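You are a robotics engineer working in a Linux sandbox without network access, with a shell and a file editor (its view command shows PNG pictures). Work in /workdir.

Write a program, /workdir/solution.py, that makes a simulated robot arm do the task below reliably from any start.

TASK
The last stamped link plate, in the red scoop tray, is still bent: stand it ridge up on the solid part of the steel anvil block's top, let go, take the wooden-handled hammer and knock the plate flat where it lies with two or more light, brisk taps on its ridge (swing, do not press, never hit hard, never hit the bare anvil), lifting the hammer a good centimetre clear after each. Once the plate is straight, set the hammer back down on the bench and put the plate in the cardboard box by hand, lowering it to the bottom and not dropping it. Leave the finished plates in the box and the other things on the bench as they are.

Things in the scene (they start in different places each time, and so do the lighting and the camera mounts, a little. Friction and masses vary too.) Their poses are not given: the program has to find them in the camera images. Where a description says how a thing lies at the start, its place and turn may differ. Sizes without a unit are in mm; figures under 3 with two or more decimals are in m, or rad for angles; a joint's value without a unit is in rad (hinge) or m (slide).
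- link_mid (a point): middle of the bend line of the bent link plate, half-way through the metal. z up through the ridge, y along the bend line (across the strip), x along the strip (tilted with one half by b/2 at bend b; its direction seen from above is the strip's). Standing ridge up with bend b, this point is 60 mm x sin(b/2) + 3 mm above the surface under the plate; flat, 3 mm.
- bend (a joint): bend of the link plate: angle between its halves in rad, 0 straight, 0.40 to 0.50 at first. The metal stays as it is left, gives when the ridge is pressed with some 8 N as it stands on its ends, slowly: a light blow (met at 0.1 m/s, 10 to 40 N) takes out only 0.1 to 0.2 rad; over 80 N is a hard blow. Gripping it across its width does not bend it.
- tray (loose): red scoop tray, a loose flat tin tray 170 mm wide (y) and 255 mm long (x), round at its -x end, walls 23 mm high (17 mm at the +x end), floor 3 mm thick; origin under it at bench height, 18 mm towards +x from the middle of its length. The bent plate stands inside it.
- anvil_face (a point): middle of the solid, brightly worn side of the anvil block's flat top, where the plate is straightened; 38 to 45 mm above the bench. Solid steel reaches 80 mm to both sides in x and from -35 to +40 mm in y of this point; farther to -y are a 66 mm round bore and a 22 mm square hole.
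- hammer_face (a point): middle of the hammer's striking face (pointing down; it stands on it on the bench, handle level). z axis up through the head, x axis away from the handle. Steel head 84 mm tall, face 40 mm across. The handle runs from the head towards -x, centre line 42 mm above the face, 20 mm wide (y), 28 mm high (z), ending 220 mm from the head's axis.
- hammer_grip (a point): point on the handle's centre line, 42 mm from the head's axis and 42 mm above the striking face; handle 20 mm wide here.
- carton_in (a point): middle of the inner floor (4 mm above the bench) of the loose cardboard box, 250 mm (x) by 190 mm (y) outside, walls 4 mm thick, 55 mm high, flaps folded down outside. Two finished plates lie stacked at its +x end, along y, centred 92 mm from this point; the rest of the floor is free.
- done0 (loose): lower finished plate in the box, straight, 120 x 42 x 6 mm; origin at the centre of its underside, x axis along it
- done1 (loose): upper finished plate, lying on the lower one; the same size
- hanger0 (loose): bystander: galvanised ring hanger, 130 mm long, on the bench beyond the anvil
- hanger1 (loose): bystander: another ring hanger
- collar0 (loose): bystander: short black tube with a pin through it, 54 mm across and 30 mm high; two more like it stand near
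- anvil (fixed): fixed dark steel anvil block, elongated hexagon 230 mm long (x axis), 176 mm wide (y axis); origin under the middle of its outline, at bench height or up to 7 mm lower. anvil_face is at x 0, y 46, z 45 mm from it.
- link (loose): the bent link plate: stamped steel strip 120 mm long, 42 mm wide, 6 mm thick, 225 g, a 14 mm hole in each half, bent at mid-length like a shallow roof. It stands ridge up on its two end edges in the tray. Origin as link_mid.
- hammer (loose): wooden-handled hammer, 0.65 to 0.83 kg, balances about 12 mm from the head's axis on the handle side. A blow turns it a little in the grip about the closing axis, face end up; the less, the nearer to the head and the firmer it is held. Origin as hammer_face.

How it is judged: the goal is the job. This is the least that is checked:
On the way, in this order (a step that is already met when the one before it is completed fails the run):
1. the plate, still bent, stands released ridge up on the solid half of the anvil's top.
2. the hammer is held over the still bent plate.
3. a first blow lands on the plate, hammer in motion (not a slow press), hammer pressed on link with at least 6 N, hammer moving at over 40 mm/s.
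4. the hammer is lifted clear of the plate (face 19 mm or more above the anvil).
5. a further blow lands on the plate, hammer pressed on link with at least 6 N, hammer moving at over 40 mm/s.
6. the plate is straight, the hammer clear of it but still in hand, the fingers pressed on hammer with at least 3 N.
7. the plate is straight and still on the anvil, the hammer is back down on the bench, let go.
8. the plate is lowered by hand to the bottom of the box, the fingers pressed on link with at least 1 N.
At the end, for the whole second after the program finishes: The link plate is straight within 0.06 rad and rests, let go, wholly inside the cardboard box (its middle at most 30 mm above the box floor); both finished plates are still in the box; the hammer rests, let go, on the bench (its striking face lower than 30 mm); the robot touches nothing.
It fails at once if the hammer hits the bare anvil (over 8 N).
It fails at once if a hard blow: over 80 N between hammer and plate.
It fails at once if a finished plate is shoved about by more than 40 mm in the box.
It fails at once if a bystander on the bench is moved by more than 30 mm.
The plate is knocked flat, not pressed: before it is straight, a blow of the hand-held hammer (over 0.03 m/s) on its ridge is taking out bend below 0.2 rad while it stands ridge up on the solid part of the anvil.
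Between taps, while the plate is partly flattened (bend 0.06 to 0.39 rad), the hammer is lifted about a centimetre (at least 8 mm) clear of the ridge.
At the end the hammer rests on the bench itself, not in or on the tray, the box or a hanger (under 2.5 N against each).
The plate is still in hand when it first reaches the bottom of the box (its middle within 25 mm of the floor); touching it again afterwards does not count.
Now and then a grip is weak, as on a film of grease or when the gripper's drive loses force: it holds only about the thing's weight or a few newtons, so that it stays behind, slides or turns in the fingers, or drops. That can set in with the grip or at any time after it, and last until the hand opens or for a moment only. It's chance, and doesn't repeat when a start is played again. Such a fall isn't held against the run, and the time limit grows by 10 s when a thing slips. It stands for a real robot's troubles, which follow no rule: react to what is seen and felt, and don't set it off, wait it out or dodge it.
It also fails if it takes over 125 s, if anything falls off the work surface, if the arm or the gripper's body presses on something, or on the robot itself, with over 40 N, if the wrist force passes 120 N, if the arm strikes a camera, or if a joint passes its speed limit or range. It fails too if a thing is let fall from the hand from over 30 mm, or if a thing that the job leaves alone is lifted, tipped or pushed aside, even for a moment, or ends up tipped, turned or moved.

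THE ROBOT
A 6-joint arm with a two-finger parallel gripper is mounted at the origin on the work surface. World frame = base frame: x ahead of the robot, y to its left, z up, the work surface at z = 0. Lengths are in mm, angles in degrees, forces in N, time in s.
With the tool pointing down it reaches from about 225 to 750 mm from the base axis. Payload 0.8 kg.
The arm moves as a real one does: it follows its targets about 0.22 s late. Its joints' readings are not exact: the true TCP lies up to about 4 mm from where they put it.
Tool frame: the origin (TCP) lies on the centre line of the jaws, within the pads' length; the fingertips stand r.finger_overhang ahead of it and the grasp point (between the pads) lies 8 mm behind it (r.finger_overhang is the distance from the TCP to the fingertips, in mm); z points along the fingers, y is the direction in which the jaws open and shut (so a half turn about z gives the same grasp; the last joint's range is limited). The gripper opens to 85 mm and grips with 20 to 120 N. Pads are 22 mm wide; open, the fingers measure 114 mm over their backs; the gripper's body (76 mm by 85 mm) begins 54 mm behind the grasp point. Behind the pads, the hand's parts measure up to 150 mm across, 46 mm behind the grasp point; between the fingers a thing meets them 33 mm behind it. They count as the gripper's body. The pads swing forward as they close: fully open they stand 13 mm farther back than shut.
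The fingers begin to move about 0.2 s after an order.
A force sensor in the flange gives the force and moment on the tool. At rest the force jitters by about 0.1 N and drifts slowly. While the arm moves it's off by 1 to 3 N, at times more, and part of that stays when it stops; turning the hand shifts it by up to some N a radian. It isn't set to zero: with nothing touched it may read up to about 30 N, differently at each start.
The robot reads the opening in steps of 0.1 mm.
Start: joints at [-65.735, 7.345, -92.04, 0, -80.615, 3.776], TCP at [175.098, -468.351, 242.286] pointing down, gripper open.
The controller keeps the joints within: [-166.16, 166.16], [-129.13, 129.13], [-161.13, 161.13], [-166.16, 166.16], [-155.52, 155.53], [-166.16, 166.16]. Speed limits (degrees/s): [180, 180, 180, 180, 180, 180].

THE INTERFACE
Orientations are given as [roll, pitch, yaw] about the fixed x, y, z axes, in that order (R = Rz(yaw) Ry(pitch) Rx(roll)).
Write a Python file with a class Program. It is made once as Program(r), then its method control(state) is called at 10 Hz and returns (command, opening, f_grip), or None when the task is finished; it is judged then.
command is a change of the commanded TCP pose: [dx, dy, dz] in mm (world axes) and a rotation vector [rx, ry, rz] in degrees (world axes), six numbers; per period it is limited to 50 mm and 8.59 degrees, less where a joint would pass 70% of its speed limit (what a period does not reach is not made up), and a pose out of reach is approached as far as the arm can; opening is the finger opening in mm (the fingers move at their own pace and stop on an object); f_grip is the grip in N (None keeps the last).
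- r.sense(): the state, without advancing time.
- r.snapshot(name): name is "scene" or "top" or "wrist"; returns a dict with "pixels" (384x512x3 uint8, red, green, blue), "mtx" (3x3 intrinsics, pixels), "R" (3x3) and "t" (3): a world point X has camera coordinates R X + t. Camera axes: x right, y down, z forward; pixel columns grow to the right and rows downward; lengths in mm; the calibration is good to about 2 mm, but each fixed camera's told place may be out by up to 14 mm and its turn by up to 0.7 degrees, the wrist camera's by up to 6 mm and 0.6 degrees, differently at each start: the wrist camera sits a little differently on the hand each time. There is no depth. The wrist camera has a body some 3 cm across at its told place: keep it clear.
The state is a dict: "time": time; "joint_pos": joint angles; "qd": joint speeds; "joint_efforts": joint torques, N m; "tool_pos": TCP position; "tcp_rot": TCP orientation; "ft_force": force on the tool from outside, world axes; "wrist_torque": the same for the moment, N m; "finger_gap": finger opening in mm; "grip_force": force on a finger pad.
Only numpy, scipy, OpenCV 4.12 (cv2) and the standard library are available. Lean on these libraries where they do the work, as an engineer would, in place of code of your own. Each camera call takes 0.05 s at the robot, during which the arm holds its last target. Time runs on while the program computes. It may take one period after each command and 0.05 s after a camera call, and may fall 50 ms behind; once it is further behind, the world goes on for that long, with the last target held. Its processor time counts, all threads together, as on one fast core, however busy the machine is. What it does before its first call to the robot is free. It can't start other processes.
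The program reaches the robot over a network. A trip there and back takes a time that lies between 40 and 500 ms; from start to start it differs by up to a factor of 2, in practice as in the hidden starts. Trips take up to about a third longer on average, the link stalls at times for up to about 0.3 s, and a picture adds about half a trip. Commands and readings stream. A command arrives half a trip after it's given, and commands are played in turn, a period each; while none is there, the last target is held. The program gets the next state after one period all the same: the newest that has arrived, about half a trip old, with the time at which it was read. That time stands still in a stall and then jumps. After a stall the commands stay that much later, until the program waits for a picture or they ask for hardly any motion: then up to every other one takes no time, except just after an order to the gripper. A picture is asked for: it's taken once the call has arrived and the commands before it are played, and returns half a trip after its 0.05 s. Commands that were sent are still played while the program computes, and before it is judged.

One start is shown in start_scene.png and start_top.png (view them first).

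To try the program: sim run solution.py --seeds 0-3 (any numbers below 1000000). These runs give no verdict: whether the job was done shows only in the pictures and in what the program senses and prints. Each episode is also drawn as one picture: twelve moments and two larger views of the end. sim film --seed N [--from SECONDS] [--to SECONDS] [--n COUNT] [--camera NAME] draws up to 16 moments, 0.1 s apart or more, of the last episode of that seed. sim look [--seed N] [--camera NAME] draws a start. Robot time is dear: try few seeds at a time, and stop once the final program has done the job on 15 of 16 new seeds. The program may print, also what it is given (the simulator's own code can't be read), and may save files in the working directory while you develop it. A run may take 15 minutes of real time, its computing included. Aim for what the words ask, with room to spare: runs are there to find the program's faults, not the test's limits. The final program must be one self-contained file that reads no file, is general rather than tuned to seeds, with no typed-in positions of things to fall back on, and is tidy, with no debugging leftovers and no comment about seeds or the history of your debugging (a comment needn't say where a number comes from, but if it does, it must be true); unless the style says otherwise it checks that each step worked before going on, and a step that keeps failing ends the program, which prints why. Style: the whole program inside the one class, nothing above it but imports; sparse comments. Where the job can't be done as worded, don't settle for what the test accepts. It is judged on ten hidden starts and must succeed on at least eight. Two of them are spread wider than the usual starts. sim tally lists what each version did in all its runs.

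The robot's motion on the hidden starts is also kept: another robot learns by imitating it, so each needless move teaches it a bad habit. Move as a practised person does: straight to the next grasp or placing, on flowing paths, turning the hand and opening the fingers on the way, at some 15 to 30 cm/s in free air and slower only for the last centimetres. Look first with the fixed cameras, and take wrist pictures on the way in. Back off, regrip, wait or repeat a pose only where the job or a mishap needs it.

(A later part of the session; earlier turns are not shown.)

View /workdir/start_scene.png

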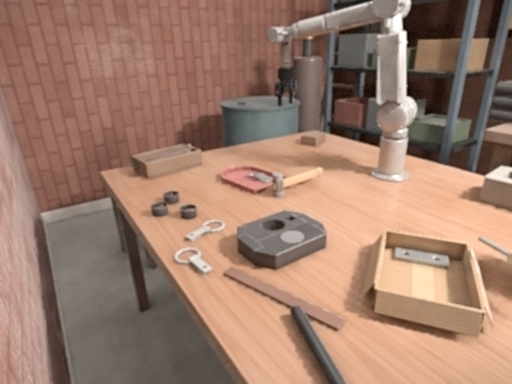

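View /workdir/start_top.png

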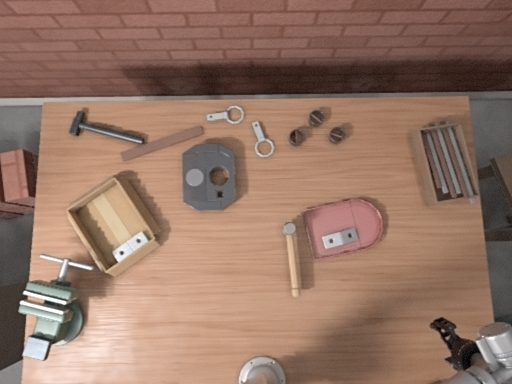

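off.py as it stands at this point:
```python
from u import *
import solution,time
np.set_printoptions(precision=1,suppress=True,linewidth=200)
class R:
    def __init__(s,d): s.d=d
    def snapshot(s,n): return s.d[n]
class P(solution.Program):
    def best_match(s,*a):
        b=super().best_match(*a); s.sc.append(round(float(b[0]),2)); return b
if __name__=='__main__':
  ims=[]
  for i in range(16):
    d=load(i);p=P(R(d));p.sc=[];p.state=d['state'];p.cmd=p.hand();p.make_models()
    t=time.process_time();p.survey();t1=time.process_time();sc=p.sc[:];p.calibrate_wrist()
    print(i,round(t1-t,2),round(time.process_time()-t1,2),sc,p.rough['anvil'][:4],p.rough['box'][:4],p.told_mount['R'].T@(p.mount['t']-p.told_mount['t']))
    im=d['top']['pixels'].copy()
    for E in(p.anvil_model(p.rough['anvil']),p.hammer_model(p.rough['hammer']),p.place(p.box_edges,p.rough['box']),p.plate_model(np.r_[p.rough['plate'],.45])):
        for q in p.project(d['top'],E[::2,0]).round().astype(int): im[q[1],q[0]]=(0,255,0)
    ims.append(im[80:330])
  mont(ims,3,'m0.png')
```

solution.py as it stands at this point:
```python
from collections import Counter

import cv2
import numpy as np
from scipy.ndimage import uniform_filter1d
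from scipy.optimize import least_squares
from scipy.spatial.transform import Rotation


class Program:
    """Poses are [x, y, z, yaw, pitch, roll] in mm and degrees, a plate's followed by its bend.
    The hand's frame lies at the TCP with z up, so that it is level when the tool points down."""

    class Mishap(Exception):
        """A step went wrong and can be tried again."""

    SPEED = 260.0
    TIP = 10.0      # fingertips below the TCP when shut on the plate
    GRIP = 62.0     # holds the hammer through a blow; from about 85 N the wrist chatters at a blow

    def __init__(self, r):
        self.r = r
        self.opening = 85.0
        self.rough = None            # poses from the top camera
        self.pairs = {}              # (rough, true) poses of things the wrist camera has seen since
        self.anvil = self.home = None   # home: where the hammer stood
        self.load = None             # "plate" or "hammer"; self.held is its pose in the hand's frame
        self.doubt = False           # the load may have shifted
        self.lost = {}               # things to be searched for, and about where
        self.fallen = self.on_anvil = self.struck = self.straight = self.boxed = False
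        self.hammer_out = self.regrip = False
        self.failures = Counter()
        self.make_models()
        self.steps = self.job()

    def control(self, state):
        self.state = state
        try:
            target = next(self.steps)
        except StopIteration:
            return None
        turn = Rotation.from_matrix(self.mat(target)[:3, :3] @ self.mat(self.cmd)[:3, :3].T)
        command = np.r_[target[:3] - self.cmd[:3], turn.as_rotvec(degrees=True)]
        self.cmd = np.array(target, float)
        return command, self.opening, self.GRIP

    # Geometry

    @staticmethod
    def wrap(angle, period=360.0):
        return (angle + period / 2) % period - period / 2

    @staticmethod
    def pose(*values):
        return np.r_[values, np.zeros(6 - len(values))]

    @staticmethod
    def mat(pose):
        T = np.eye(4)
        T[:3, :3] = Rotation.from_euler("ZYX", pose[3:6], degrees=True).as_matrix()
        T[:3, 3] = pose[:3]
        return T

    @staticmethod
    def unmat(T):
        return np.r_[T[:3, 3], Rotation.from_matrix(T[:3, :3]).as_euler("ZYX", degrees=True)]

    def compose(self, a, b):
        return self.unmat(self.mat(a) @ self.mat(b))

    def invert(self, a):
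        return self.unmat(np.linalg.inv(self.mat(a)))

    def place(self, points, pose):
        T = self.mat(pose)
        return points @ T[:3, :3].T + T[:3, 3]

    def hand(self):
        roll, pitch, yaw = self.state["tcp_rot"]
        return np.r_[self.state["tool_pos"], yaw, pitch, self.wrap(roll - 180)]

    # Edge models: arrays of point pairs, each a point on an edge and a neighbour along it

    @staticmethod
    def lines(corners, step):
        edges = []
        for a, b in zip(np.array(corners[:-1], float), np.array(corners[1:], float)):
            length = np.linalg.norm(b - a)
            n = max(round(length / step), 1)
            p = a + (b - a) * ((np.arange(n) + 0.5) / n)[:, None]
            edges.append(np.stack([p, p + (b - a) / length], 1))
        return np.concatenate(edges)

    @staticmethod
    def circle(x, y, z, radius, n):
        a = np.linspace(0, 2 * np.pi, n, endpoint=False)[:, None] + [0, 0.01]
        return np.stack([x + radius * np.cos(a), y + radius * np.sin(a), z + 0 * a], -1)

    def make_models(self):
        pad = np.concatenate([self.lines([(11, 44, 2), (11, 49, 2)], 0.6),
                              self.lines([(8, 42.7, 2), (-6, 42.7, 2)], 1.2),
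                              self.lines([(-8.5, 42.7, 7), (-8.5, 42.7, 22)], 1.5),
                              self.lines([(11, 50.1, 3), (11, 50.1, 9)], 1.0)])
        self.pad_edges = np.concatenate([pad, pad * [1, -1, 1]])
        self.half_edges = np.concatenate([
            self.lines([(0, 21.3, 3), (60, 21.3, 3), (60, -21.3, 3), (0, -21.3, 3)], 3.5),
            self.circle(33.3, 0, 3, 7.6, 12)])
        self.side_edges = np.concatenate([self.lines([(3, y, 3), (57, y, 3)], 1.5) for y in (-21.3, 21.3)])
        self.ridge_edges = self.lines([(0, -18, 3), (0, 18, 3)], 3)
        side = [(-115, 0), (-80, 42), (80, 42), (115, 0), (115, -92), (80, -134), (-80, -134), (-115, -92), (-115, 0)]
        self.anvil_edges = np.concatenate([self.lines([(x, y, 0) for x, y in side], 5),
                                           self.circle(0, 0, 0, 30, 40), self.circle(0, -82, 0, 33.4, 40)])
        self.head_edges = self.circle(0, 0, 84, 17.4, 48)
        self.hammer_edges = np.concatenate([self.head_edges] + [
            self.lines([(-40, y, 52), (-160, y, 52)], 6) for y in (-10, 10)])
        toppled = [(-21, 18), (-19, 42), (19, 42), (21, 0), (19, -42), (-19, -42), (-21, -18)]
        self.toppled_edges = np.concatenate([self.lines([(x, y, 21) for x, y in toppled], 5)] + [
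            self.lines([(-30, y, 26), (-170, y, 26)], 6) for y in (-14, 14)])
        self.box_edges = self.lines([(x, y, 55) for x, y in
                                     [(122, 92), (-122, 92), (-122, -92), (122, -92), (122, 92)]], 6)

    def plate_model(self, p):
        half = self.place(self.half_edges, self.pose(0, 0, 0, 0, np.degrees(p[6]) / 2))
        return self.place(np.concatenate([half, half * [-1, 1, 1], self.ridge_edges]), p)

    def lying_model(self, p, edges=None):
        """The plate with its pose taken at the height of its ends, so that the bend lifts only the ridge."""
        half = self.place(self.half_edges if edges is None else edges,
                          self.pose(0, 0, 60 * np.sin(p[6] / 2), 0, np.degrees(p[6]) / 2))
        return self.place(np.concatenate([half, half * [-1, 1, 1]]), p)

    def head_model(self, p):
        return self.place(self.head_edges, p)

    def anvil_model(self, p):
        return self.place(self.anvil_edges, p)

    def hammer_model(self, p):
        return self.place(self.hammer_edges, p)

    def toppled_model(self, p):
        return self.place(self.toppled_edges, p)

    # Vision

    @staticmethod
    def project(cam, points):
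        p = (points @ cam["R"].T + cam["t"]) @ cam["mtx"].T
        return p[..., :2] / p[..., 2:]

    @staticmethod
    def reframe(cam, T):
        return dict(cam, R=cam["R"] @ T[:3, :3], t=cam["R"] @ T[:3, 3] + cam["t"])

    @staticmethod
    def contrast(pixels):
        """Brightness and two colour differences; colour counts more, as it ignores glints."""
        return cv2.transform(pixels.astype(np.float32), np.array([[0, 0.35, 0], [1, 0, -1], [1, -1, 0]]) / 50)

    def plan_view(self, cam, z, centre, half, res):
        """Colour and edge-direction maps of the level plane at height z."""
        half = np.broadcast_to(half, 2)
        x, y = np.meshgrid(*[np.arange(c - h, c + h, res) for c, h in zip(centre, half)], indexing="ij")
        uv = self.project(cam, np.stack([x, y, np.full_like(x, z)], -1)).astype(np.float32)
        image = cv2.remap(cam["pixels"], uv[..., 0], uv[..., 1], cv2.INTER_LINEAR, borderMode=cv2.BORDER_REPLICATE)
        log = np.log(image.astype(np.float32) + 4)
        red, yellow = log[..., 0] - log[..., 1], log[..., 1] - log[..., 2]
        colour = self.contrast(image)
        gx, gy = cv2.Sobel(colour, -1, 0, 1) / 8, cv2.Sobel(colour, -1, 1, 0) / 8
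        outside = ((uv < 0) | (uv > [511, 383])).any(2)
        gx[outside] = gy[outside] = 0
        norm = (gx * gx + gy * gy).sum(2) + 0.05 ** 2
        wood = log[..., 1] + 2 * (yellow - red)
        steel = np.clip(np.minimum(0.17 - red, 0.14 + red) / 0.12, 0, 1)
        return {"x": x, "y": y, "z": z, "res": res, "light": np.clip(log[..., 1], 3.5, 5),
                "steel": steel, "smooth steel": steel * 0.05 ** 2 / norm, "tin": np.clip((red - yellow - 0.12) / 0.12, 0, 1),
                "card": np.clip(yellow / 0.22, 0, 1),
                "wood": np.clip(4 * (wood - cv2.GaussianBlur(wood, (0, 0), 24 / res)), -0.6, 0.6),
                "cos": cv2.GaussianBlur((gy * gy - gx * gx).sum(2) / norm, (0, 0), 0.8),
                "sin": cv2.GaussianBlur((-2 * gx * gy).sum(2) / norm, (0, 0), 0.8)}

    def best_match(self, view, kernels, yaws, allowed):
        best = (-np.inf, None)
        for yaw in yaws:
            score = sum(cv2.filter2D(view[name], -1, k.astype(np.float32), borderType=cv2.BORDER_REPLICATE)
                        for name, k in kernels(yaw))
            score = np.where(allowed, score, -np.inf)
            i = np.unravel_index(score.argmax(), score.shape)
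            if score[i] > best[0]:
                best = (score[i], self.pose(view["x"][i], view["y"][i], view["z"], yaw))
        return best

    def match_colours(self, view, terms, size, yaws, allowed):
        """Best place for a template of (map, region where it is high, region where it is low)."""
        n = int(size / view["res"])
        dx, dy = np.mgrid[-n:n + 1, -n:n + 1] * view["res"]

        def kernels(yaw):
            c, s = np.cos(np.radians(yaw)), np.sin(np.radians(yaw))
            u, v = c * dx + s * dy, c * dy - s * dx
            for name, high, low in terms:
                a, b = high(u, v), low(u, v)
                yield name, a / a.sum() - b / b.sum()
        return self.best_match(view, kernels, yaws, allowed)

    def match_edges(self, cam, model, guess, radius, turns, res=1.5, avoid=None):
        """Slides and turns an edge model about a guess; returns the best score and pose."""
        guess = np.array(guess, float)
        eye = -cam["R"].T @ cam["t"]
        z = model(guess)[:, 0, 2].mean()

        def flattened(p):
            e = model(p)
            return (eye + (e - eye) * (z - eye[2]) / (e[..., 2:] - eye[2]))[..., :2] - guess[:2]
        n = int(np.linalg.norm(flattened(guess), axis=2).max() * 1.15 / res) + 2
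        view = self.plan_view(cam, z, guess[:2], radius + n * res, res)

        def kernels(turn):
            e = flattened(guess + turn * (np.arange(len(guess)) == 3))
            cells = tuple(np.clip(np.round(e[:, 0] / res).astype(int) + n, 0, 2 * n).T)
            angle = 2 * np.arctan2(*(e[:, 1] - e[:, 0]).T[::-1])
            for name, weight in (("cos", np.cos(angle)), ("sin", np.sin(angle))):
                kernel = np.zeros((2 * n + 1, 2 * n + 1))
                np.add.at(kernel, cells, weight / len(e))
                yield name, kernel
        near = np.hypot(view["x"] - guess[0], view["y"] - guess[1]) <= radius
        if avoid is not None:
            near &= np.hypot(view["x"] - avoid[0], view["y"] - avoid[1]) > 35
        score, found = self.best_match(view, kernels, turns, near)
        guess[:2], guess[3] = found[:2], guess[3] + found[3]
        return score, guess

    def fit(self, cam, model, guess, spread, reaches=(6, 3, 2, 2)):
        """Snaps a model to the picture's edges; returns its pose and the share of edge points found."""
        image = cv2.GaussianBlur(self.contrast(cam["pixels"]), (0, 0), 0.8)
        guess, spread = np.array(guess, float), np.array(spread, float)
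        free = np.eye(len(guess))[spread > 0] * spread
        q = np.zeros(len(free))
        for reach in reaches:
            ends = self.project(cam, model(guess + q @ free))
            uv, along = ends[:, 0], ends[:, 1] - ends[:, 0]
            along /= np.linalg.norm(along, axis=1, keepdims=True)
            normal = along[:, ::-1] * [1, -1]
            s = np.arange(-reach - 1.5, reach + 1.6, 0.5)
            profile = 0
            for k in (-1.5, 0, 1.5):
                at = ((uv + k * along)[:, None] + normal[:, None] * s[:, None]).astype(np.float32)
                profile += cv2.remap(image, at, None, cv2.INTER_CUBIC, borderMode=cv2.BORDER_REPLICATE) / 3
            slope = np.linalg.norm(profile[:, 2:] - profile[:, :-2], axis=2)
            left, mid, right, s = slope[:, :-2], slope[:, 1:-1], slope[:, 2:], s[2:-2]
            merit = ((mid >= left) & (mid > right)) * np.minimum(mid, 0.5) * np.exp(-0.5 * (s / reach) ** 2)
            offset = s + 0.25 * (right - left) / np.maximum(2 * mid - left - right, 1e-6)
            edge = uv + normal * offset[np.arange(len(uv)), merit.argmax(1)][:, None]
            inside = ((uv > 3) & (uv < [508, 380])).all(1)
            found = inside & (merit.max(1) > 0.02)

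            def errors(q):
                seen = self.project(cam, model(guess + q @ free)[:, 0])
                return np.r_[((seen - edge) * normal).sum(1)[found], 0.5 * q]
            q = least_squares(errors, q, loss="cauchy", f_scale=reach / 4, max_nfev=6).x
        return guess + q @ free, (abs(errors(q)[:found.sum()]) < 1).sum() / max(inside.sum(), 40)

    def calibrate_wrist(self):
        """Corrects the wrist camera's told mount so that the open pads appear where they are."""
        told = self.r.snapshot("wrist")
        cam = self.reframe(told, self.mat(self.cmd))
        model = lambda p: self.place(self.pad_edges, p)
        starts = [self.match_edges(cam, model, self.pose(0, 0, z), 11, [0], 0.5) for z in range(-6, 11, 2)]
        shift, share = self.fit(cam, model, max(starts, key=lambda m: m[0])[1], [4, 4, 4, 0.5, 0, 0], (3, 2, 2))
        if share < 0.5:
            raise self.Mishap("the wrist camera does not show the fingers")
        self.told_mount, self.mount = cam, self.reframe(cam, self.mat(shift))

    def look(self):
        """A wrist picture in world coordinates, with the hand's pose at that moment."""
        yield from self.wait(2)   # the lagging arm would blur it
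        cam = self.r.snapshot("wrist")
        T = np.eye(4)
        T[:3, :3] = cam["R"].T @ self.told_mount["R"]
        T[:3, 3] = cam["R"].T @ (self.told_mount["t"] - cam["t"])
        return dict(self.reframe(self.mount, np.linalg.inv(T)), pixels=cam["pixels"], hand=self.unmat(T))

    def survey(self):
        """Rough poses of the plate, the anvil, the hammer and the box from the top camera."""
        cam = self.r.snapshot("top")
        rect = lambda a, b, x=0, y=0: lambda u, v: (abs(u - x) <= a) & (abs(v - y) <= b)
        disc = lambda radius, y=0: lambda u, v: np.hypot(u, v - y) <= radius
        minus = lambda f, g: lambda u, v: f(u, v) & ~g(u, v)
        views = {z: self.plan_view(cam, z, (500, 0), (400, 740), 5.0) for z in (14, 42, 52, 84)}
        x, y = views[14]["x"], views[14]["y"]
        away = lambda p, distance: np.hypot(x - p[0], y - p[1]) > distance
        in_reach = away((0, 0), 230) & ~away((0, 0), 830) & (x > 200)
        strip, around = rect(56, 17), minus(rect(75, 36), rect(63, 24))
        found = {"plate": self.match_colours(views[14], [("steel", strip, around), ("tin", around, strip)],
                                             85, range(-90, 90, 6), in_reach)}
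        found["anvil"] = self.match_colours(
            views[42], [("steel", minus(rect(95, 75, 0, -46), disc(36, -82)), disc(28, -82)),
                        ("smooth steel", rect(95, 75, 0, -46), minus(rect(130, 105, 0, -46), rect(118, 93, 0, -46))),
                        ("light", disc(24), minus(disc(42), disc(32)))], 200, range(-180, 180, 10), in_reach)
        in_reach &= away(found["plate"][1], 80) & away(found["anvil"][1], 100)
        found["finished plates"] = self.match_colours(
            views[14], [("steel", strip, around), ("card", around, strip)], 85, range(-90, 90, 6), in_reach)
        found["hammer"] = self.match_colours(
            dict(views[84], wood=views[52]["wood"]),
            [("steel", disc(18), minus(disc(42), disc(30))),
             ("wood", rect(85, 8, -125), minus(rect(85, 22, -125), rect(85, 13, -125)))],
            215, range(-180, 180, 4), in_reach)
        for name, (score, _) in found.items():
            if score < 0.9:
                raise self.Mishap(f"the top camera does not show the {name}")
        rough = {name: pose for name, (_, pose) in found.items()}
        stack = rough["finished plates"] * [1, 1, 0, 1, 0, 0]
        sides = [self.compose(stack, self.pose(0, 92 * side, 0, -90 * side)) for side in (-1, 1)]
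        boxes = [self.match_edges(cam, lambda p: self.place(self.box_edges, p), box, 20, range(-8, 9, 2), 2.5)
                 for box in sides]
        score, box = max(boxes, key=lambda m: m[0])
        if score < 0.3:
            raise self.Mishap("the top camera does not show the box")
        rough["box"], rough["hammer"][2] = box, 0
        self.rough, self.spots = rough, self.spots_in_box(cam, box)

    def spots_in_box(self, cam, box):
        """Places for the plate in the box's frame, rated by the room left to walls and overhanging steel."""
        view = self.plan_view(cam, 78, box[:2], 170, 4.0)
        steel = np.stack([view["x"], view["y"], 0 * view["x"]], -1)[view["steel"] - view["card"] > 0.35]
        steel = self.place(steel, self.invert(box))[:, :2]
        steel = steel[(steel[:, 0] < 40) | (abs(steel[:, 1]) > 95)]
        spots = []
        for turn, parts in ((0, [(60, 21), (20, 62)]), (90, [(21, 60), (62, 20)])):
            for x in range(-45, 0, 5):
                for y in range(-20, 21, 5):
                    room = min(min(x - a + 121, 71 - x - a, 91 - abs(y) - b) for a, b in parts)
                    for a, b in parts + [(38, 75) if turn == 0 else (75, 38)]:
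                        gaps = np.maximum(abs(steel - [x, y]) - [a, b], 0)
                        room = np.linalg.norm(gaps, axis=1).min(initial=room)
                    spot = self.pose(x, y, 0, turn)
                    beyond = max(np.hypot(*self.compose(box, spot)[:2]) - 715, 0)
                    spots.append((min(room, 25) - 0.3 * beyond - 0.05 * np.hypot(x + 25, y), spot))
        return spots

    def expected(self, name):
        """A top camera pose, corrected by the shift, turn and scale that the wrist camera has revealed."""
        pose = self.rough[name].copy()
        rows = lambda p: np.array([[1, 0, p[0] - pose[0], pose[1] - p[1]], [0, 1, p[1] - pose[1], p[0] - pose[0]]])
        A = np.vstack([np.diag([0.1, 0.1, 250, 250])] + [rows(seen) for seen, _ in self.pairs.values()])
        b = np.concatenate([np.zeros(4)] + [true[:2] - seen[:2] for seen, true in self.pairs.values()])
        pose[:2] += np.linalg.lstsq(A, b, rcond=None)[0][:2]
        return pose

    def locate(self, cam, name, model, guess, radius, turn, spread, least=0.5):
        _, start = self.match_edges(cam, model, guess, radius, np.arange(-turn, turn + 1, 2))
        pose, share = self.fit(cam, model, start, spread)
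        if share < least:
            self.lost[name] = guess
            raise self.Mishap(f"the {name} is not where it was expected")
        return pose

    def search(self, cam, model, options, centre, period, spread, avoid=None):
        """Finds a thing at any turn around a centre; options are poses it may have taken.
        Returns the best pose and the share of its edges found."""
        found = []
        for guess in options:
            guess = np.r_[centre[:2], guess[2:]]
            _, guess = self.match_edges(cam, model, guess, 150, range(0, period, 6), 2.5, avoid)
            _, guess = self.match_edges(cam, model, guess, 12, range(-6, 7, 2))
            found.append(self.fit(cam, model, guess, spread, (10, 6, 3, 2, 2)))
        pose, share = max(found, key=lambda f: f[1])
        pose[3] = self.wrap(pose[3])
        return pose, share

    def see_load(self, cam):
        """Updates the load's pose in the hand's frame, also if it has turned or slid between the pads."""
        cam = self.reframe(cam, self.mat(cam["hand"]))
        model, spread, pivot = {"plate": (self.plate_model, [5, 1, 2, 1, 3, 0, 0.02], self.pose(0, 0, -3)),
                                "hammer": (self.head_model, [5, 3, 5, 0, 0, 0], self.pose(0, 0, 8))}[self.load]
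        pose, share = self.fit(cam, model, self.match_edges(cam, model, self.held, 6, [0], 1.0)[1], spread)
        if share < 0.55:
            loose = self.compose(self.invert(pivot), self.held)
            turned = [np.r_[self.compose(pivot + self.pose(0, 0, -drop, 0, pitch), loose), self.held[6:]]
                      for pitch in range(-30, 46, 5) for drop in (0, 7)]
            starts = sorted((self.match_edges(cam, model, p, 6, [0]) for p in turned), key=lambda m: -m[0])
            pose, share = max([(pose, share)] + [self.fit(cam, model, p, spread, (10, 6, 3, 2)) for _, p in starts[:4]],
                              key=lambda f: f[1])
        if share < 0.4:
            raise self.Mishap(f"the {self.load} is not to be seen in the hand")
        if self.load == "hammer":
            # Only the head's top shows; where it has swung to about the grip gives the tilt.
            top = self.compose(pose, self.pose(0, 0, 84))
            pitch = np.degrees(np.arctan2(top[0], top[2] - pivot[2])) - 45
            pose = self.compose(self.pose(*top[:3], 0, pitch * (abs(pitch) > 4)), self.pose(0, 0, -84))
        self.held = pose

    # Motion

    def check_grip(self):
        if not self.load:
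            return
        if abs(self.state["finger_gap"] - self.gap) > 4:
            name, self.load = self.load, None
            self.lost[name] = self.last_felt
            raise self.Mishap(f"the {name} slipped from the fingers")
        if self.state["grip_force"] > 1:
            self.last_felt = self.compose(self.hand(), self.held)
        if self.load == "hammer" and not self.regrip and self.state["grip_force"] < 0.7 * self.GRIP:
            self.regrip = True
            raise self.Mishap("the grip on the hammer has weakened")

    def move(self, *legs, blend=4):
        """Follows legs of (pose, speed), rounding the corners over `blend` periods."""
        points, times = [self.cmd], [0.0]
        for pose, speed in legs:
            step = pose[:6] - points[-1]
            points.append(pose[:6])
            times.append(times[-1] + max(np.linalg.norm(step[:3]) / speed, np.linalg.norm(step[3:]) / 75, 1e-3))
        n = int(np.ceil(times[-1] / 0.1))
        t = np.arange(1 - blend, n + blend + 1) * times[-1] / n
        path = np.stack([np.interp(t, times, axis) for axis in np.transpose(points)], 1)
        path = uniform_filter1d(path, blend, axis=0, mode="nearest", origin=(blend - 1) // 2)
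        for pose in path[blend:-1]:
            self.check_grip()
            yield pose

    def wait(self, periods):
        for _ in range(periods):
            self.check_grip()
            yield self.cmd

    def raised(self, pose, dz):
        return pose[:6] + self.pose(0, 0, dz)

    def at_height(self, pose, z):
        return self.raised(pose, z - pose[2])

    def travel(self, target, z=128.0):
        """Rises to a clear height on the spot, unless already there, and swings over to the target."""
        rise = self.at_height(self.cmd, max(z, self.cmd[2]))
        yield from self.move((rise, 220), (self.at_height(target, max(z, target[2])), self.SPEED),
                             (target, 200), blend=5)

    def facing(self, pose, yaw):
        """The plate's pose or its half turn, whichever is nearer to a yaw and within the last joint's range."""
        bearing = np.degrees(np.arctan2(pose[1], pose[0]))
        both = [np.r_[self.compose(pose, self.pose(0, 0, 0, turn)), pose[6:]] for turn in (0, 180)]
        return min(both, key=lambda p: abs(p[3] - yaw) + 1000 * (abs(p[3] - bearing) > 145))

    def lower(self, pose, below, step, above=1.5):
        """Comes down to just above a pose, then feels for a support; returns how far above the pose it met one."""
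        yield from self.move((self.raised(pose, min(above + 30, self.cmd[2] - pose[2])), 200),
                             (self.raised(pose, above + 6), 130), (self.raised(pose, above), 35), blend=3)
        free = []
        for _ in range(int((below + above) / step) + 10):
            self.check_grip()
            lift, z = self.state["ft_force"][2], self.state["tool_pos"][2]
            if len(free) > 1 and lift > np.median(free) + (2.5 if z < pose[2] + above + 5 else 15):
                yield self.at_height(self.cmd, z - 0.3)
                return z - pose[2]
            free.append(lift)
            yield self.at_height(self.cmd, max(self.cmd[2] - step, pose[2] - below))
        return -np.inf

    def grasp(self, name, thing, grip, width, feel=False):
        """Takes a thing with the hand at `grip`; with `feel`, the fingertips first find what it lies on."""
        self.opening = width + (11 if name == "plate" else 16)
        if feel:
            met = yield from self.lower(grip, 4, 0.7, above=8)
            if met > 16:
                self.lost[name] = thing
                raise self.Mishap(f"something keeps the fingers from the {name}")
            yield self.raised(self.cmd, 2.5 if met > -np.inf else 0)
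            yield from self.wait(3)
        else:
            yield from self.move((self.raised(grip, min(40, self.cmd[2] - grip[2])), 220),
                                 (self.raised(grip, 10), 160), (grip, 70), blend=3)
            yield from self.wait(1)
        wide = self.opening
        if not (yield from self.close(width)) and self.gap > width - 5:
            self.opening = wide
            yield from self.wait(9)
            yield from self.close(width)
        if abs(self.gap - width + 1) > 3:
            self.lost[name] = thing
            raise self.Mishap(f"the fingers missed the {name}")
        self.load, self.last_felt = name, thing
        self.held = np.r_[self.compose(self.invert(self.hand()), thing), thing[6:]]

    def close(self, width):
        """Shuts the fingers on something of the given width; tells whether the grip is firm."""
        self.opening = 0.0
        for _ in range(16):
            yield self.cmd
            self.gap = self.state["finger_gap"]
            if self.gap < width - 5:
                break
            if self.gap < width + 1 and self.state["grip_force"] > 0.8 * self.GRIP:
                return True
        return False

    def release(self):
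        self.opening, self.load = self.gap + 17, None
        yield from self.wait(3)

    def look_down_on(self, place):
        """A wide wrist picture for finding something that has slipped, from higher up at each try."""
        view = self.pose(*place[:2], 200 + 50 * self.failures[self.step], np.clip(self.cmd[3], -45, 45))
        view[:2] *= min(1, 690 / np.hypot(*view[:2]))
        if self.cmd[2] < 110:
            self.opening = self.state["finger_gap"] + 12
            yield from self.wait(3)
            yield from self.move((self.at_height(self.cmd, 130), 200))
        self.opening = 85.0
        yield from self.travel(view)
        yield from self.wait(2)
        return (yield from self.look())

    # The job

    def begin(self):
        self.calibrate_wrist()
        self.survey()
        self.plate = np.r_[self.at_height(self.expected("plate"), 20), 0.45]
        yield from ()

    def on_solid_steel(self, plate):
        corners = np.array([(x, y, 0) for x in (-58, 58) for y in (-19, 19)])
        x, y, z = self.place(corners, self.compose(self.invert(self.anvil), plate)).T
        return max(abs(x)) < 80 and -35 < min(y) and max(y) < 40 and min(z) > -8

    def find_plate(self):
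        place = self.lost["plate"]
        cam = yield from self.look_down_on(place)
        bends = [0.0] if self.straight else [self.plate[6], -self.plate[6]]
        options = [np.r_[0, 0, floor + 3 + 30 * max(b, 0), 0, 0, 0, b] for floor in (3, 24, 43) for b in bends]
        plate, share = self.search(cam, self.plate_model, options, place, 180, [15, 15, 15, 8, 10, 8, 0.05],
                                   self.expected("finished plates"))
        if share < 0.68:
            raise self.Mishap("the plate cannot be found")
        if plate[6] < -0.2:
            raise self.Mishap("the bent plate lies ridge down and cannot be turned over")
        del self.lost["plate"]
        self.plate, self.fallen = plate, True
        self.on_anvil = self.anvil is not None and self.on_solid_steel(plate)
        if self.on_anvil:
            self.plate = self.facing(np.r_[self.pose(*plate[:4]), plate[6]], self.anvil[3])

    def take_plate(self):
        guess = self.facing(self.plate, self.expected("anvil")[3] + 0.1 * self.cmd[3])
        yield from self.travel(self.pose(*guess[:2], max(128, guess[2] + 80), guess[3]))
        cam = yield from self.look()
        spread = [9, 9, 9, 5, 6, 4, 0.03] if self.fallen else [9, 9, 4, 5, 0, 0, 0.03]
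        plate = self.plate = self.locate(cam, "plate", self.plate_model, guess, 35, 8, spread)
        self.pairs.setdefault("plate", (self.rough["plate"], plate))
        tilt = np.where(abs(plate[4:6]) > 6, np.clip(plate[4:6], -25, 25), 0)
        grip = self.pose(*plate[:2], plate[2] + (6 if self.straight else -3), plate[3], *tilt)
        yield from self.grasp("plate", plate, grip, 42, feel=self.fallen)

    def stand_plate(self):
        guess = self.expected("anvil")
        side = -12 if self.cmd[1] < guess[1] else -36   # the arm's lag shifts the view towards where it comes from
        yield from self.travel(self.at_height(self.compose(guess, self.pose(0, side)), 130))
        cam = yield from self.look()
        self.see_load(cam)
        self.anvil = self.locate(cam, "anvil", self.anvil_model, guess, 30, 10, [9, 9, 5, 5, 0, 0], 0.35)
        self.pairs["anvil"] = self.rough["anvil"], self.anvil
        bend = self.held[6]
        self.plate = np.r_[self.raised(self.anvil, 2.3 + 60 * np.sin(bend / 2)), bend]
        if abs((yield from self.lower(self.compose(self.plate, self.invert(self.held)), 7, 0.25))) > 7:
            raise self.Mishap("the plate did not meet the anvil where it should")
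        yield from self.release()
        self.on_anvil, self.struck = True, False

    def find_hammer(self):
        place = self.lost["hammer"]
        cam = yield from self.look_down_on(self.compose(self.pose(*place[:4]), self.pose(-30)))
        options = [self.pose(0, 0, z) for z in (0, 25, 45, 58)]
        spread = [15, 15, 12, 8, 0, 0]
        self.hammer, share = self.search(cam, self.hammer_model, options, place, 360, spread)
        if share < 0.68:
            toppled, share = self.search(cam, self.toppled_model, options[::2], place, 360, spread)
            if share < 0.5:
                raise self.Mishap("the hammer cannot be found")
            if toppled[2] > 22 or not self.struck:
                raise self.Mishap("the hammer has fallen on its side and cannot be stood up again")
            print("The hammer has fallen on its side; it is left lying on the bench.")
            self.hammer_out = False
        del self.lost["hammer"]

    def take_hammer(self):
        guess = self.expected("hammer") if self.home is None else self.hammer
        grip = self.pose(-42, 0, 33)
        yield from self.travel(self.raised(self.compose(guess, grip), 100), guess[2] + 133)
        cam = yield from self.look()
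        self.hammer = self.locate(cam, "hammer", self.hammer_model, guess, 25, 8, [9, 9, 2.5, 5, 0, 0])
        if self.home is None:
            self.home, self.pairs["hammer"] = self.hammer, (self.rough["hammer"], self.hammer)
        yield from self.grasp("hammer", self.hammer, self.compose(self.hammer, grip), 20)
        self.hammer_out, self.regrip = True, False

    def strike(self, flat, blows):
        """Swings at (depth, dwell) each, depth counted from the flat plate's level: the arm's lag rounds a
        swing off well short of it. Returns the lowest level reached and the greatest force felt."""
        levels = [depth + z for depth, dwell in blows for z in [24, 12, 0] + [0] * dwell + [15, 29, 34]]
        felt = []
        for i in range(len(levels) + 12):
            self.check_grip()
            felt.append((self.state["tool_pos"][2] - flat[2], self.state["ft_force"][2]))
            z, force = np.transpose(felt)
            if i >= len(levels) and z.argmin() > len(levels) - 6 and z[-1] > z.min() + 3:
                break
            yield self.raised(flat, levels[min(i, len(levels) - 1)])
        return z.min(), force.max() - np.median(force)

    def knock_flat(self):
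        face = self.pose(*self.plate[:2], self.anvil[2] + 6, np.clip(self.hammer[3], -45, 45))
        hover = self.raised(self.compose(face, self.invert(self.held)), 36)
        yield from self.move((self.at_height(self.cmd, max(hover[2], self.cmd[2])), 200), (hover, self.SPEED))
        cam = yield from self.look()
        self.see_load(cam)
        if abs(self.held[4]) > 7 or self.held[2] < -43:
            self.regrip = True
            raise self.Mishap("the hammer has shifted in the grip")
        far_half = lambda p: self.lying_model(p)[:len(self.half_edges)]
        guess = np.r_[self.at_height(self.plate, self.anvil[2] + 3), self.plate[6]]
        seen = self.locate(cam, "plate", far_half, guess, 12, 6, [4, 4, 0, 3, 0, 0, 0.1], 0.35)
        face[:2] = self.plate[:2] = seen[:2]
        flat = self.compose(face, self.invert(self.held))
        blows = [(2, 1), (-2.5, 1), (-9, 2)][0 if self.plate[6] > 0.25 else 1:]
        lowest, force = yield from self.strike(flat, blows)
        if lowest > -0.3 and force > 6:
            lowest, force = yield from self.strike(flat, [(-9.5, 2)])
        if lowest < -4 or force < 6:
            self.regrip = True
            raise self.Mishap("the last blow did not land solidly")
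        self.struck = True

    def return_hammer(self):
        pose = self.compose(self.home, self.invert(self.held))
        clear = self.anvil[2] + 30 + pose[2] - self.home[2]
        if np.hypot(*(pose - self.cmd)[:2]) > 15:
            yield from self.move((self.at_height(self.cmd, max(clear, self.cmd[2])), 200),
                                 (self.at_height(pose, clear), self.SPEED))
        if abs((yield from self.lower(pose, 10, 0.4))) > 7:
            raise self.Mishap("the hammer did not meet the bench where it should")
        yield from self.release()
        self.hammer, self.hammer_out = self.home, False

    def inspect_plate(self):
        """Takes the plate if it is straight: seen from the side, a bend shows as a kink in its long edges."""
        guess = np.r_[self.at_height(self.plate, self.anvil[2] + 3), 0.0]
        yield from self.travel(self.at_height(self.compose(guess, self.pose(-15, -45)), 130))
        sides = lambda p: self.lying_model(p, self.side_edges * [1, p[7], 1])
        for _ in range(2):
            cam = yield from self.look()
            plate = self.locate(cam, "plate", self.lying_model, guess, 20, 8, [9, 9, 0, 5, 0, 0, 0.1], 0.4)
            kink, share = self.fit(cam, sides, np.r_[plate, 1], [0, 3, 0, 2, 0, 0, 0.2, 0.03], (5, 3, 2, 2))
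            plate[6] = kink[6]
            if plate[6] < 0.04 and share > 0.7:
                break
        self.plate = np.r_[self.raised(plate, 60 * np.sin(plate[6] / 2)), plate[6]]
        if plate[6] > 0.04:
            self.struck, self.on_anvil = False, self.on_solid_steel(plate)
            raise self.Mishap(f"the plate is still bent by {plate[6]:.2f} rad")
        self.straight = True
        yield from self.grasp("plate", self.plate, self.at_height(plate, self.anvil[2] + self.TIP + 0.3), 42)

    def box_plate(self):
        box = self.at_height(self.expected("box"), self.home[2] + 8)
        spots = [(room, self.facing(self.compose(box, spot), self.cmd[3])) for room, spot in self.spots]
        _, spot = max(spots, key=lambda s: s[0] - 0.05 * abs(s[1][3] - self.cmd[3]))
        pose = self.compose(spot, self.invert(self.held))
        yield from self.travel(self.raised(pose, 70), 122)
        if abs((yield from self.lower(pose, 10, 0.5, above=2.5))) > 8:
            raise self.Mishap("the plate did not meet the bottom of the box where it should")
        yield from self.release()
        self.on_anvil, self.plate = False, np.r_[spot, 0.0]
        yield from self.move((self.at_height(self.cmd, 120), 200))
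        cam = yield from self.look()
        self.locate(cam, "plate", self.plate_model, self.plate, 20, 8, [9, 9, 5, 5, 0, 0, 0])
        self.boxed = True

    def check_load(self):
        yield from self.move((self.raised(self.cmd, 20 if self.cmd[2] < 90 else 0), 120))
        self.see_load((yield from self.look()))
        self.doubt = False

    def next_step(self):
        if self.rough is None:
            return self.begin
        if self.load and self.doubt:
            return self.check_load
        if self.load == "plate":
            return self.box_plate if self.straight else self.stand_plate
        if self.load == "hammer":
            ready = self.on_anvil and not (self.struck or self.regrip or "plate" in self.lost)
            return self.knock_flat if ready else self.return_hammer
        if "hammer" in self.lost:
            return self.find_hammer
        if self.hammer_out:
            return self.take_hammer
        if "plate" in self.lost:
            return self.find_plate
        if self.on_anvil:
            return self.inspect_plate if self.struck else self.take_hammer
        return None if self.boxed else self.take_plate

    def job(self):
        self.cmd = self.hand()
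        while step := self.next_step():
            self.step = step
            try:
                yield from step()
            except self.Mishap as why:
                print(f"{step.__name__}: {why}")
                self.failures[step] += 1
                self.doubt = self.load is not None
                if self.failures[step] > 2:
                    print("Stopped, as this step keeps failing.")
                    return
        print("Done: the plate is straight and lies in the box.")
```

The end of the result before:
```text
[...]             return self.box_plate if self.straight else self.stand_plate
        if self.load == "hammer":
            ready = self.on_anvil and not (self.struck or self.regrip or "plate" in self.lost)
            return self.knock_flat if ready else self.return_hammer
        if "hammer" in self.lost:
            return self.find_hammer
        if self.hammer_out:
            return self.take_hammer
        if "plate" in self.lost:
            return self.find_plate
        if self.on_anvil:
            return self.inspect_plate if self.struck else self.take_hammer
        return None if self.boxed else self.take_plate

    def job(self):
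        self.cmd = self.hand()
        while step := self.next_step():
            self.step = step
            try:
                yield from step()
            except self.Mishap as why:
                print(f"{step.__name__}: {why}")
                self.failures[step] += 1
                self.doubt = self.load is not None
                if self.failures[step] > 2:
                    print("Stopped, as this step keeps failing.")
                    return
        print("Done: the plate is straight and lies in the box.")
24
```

```bash
cd /workdir; python3 - <<'E'
s=open('solution.py').read()
def rep(a,b):
    global s
    assert s.count(a)==1,a
    s=s.replace(a,b)
rep('''        self.anvil = self.home = None   # home: where the hammer stood
''','''        self.anvil = self.hammer = None
        self.home = None             # where the hammer stood at first
''')
rep('if self.home is None else self.hammer','if self.hammer is None else self.hammer')
rep('''        self.hammer, share = self.search(cam, self.hammer_model, options, place, 360, spread)
        if share < 0.68:
''','''        hammer, share = self.search(cam, self.hammer_model, options, place, 360, spread)
        if share >= 0.68:
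            self.hammer = hammer
        else:
''')
rep('''steel * 0.05 ** 2 / norm, "tin": np.clip((red - yellow - 0.12) / 0.12, 0, 1),
                "card"''','''steel * 0.05 ** 2 / norm,
                "tin": np.clip((red - yellow - 0.12) / 0.12, 0, 1), "card"''')
a=s.index("    def travel(");b=s.index("    def facing")
s=s[:a]+'''    def over(self, target, z):
        """Legs that rise to a clear height, unless already there, and swing over a target."""
        return [(self.at_height(self.cmd, max(z, self.cmd[2])), 220), (self.at_height(target, z), self.SPEED)]

    def travel(self, target):
        yield from self.move(*self.over(target, target[2]), blend=5)

'''+s[b:]
a=s.index("    def lower(");b=s.index("    def grasp")
s=s[:a]+'''    def lower(self, pose, below, step, above=1.5, clear=None):
        """Comes down to just above a pose, by way of the height `clear`, then feels for a support.
        Returns how far above the pose it met one."""
        if clear is None or np.hypot(*(pose - self.cmd)[:2]) < 15:
            legs, blend = [(self.raised(pose, min(above + 30, self.cmd[2] - pose[2])), 200)], 3
        else:
            legs, blend = self.over(pose, clear) + [(self.raised(pose, above + 25), 190)], 4
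        yield from self.move(*legs, (self.raised(pose, above + 6), 130), (self.raised(pose, above), 35), blend=blend)
        lift = []
        for _ in range(int((below + above) / step) + 12):
            self.check_grip()
            lift.append(self.state["ft_force"][2])
            z = self.state["tool_pos"][2]
            if len(lift) > 3 and min(lift[-2:]) > np.median(lift[:-2]) + (2 if z < pose[2] + above + 5 else 12):
                yield self.at_height(self.cmd, z - 0.3)
                return z - pose[2]
            yield self.at_height(self.cmd, max(self.cmd[2] - step, pose[2] - below))
        return -np.inf

'''+s[b:]
rep("self.raised(self.compose(guess, grip), 100), guess[2] + 133)","self.raised(self.compose(guess, grip), 100))")
rep('''        if np.hypot(*(pose - self.cmd)[:2]) > 15:
            yield from self.move((self.at_height(self.cmd, max(clear, self.cmd[2])), 200),
                                 (self.at_height(pose, clear), self.SPEED))
        if abs((yield from self.lower(pose, 10, 0.4))) > 7:''','''        if abs((yield from self.lower(pose, 10, 0.35, clear=clear))) > 7:''')
rep('''        yield from self.travel(self.raised(pose, 70), 122)
        if abs((yield from self.lower(pose, 10, 0.5, above=2.5))) > 8:''','''        if abs((yield from self.lower(pose, 10, 0.45, above=2.5, clear=125))) > 8:''')
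rep("self.move((self.at_height(self.cmd, max(hover[2], self.cmd[2])), 200), (hover, self.SPEED))","self.move(*self.over(hover, hover[2]))")
rep("z.argmin() > len(levels) - 6 and z[-1] > z.min() + 3","z.min() < 2 and z[-1] > z.min() + 3")
rep('''self.gap + 17, None
        yield from self.wait(3)''','''self.gap + 17, None
        yield from self.wait(2)''')
open('solution.py','w').write(s)
E
awk 'length>120' solution.py
cat > off2.py <<'E'
from off import *
import glob
ims=[]
for f in sorted(glob.glob('d/cap_*.pkl')):
    d=pickle.load(open(f,'rb'));p=P(R(d));p.sc=[];p.state=d['state'];p.cmd=p.hand()
    p.survey();sc=p.sc[:];p.calibrate_wrist()
    r,s=max(p.spots,key=lambda x:x[0])
    print(f,sc,round(r),p.told_mount['R'].T@(p.mount['t']-p.told_mount['t']),p.rough['plate'][:2])
    im=d['top']['pixels'].copy()
    for E in(p.anvil_model(p.rough['anvil']),p.hammer_model(p.rough['hammer']),p.place(p.box_edges,p.rough['box']),p.plate_model(np.r_[p.rough['plate'],.45]),p.plate_model(np.r_[p.compose(p.rough['box'],s),0])):
        for q in p.project(d['top'],E[::2,0]).round().astype(int): im[q[1],q[0]]=(0,255,0)
    ims.append(im[80:330,:480])
mont(ims,4,'m0.png')
E
python3 off2.py
```

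View /workdir/m0.png

```text
d/cap_11087.pkl [1.85, 1.95, 1.77, 1.91, 0.66, 0.23] 25 [-7.9 -1.9  5.1] [525. 420.]
d/cap_13748.pkl [1.95, 1.86, 1.63, 1.78, 0.14, 0.78] 25 [-3.3  0.3  4.3] [ 375. -335.]
d/cap_15863.pkl [1.54, 1.9, 1.7, 1.81, 0.79, 0.2] 25 [-5.6 -0.5  5.2] [ 475. -300.]
d/cap_16144.pkl [1.92, 1.9, 1.78, 1.84, 0.22, 0.66] 25 [-0.4  0.3 -3.4] [500. 290.]
d/cap_17067.pkl [1.96, 1.95, 1.76, 1.78, 0.7, 0.2] 25 [-4.3 -1.6  2.8] [450. 315.]
d/cap_19916.pkl [1.95, 1.93, 1.79, 1.88, 0.66, 0.22] 25 [-2.5 -2.   0.1] [400. 385.]
d/cap_21526.pkl [1.91, 1.89, 1.66, 1.75, 0.18, 0.79] 25 [-1.7  1.5 -0. ] [ 555. -380.]
d/cap_23845.pkl [1.84, 1.97, 1.68, 1.61, 0.65, 0.21] 25 [ 1.4 -4.1  4. ] [595. 350.]
d/cap_24333.pkl [1.88, 1.91, 1.81, 1.56, 0.78, 0.21] 25 [-4.8 -3.1  2. ] [ 380. -260.]
d/cap_24752.pkl [1.93, 1.93, 1.73, 1.79, 0.18, 0.71] 25 [ 2.7 -1.   1.5] [370. 305.]
d/cap_26011.pkl [1.86, 1.89, 1.75, 1.95, 0.18, 0.66] 25 [-6.8  0.1 -1.2] [420. 345.]
d/cap_26845.pkl [1.9, 1.85, 1.72, 1.65, 0.17, 0.68] 25 [-1.8 -1.2  4.1] [ 470. -320.]
d/cap_30249.pkl [1.94, 1.94, 1.57, 1.78, 0.18, 0.78] 25 [-4.9 -1.   4.2] [ 570. -295.]
d/cap_30645.pkl [1.88, 1.93, 1.77, 1.53, 0.68, 0.21] 25 [-0.4 -0.7 -3.6] [410. 485.]
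d/cap_31801.pkl [1.91, 1.85, 1.77, 1.65, 0.76, 0.25] 25 [-4.5 -0.5 -1. ] [ 560. -255.]
d/cap_4.pkl [1.88, 1.94, 1.79, 1.79, 0.71, 0.18] 25 [-1.6  2.4  0.3] [495. 385.]
d/cap_40936.pkl [1.59, 1.84, 1.79, 1.74, 0.71, 0.18] 25 [-1.3 -5.7  2.9] [450. 450.]
d/cap_41095.pkl [1.93, 1.97, 1.76, 1.83, 0.2, 0.68] 25 [-1.5 -3.8  3.3] [470. 375.]
d/cap_42689.pkl [1.82, 1.91, 1.71, 1.72, 0.67, 0.24] 25 [-6.1 -0.   2.7] [375. 370.]
d/cap_46631.pkl [1.82, 1.89, 1.59, 1.79, 0.58, 0.17] 25 [2.6 2.7 0.4] [530. 380.]
d/cap_6871.pkl [1.84, 1.94, 1.66, 1.54, 0.2, 0.76] 25 [-0.7 -6.   2.6] [ 410. -345.]
d/cap_7003.pkl [1.87, 1.9, 1.76, 1.63, 0.23, 0.61] 25 [-5.4  1.   3.2] [550. 300.]
d/cap_7144.pkl [1.83, 1.88, 1.74, 1.68, 0.7, 0.27] 25 [-0.2 -0.2 -4.2] [ 420. -435.]
d/cap_9660.pkl [1.85, 1.85, 1.59, 1.76, 0.66, 0.23] 25 [-4.2 -1.4 -1.2] [460. 255.]
```

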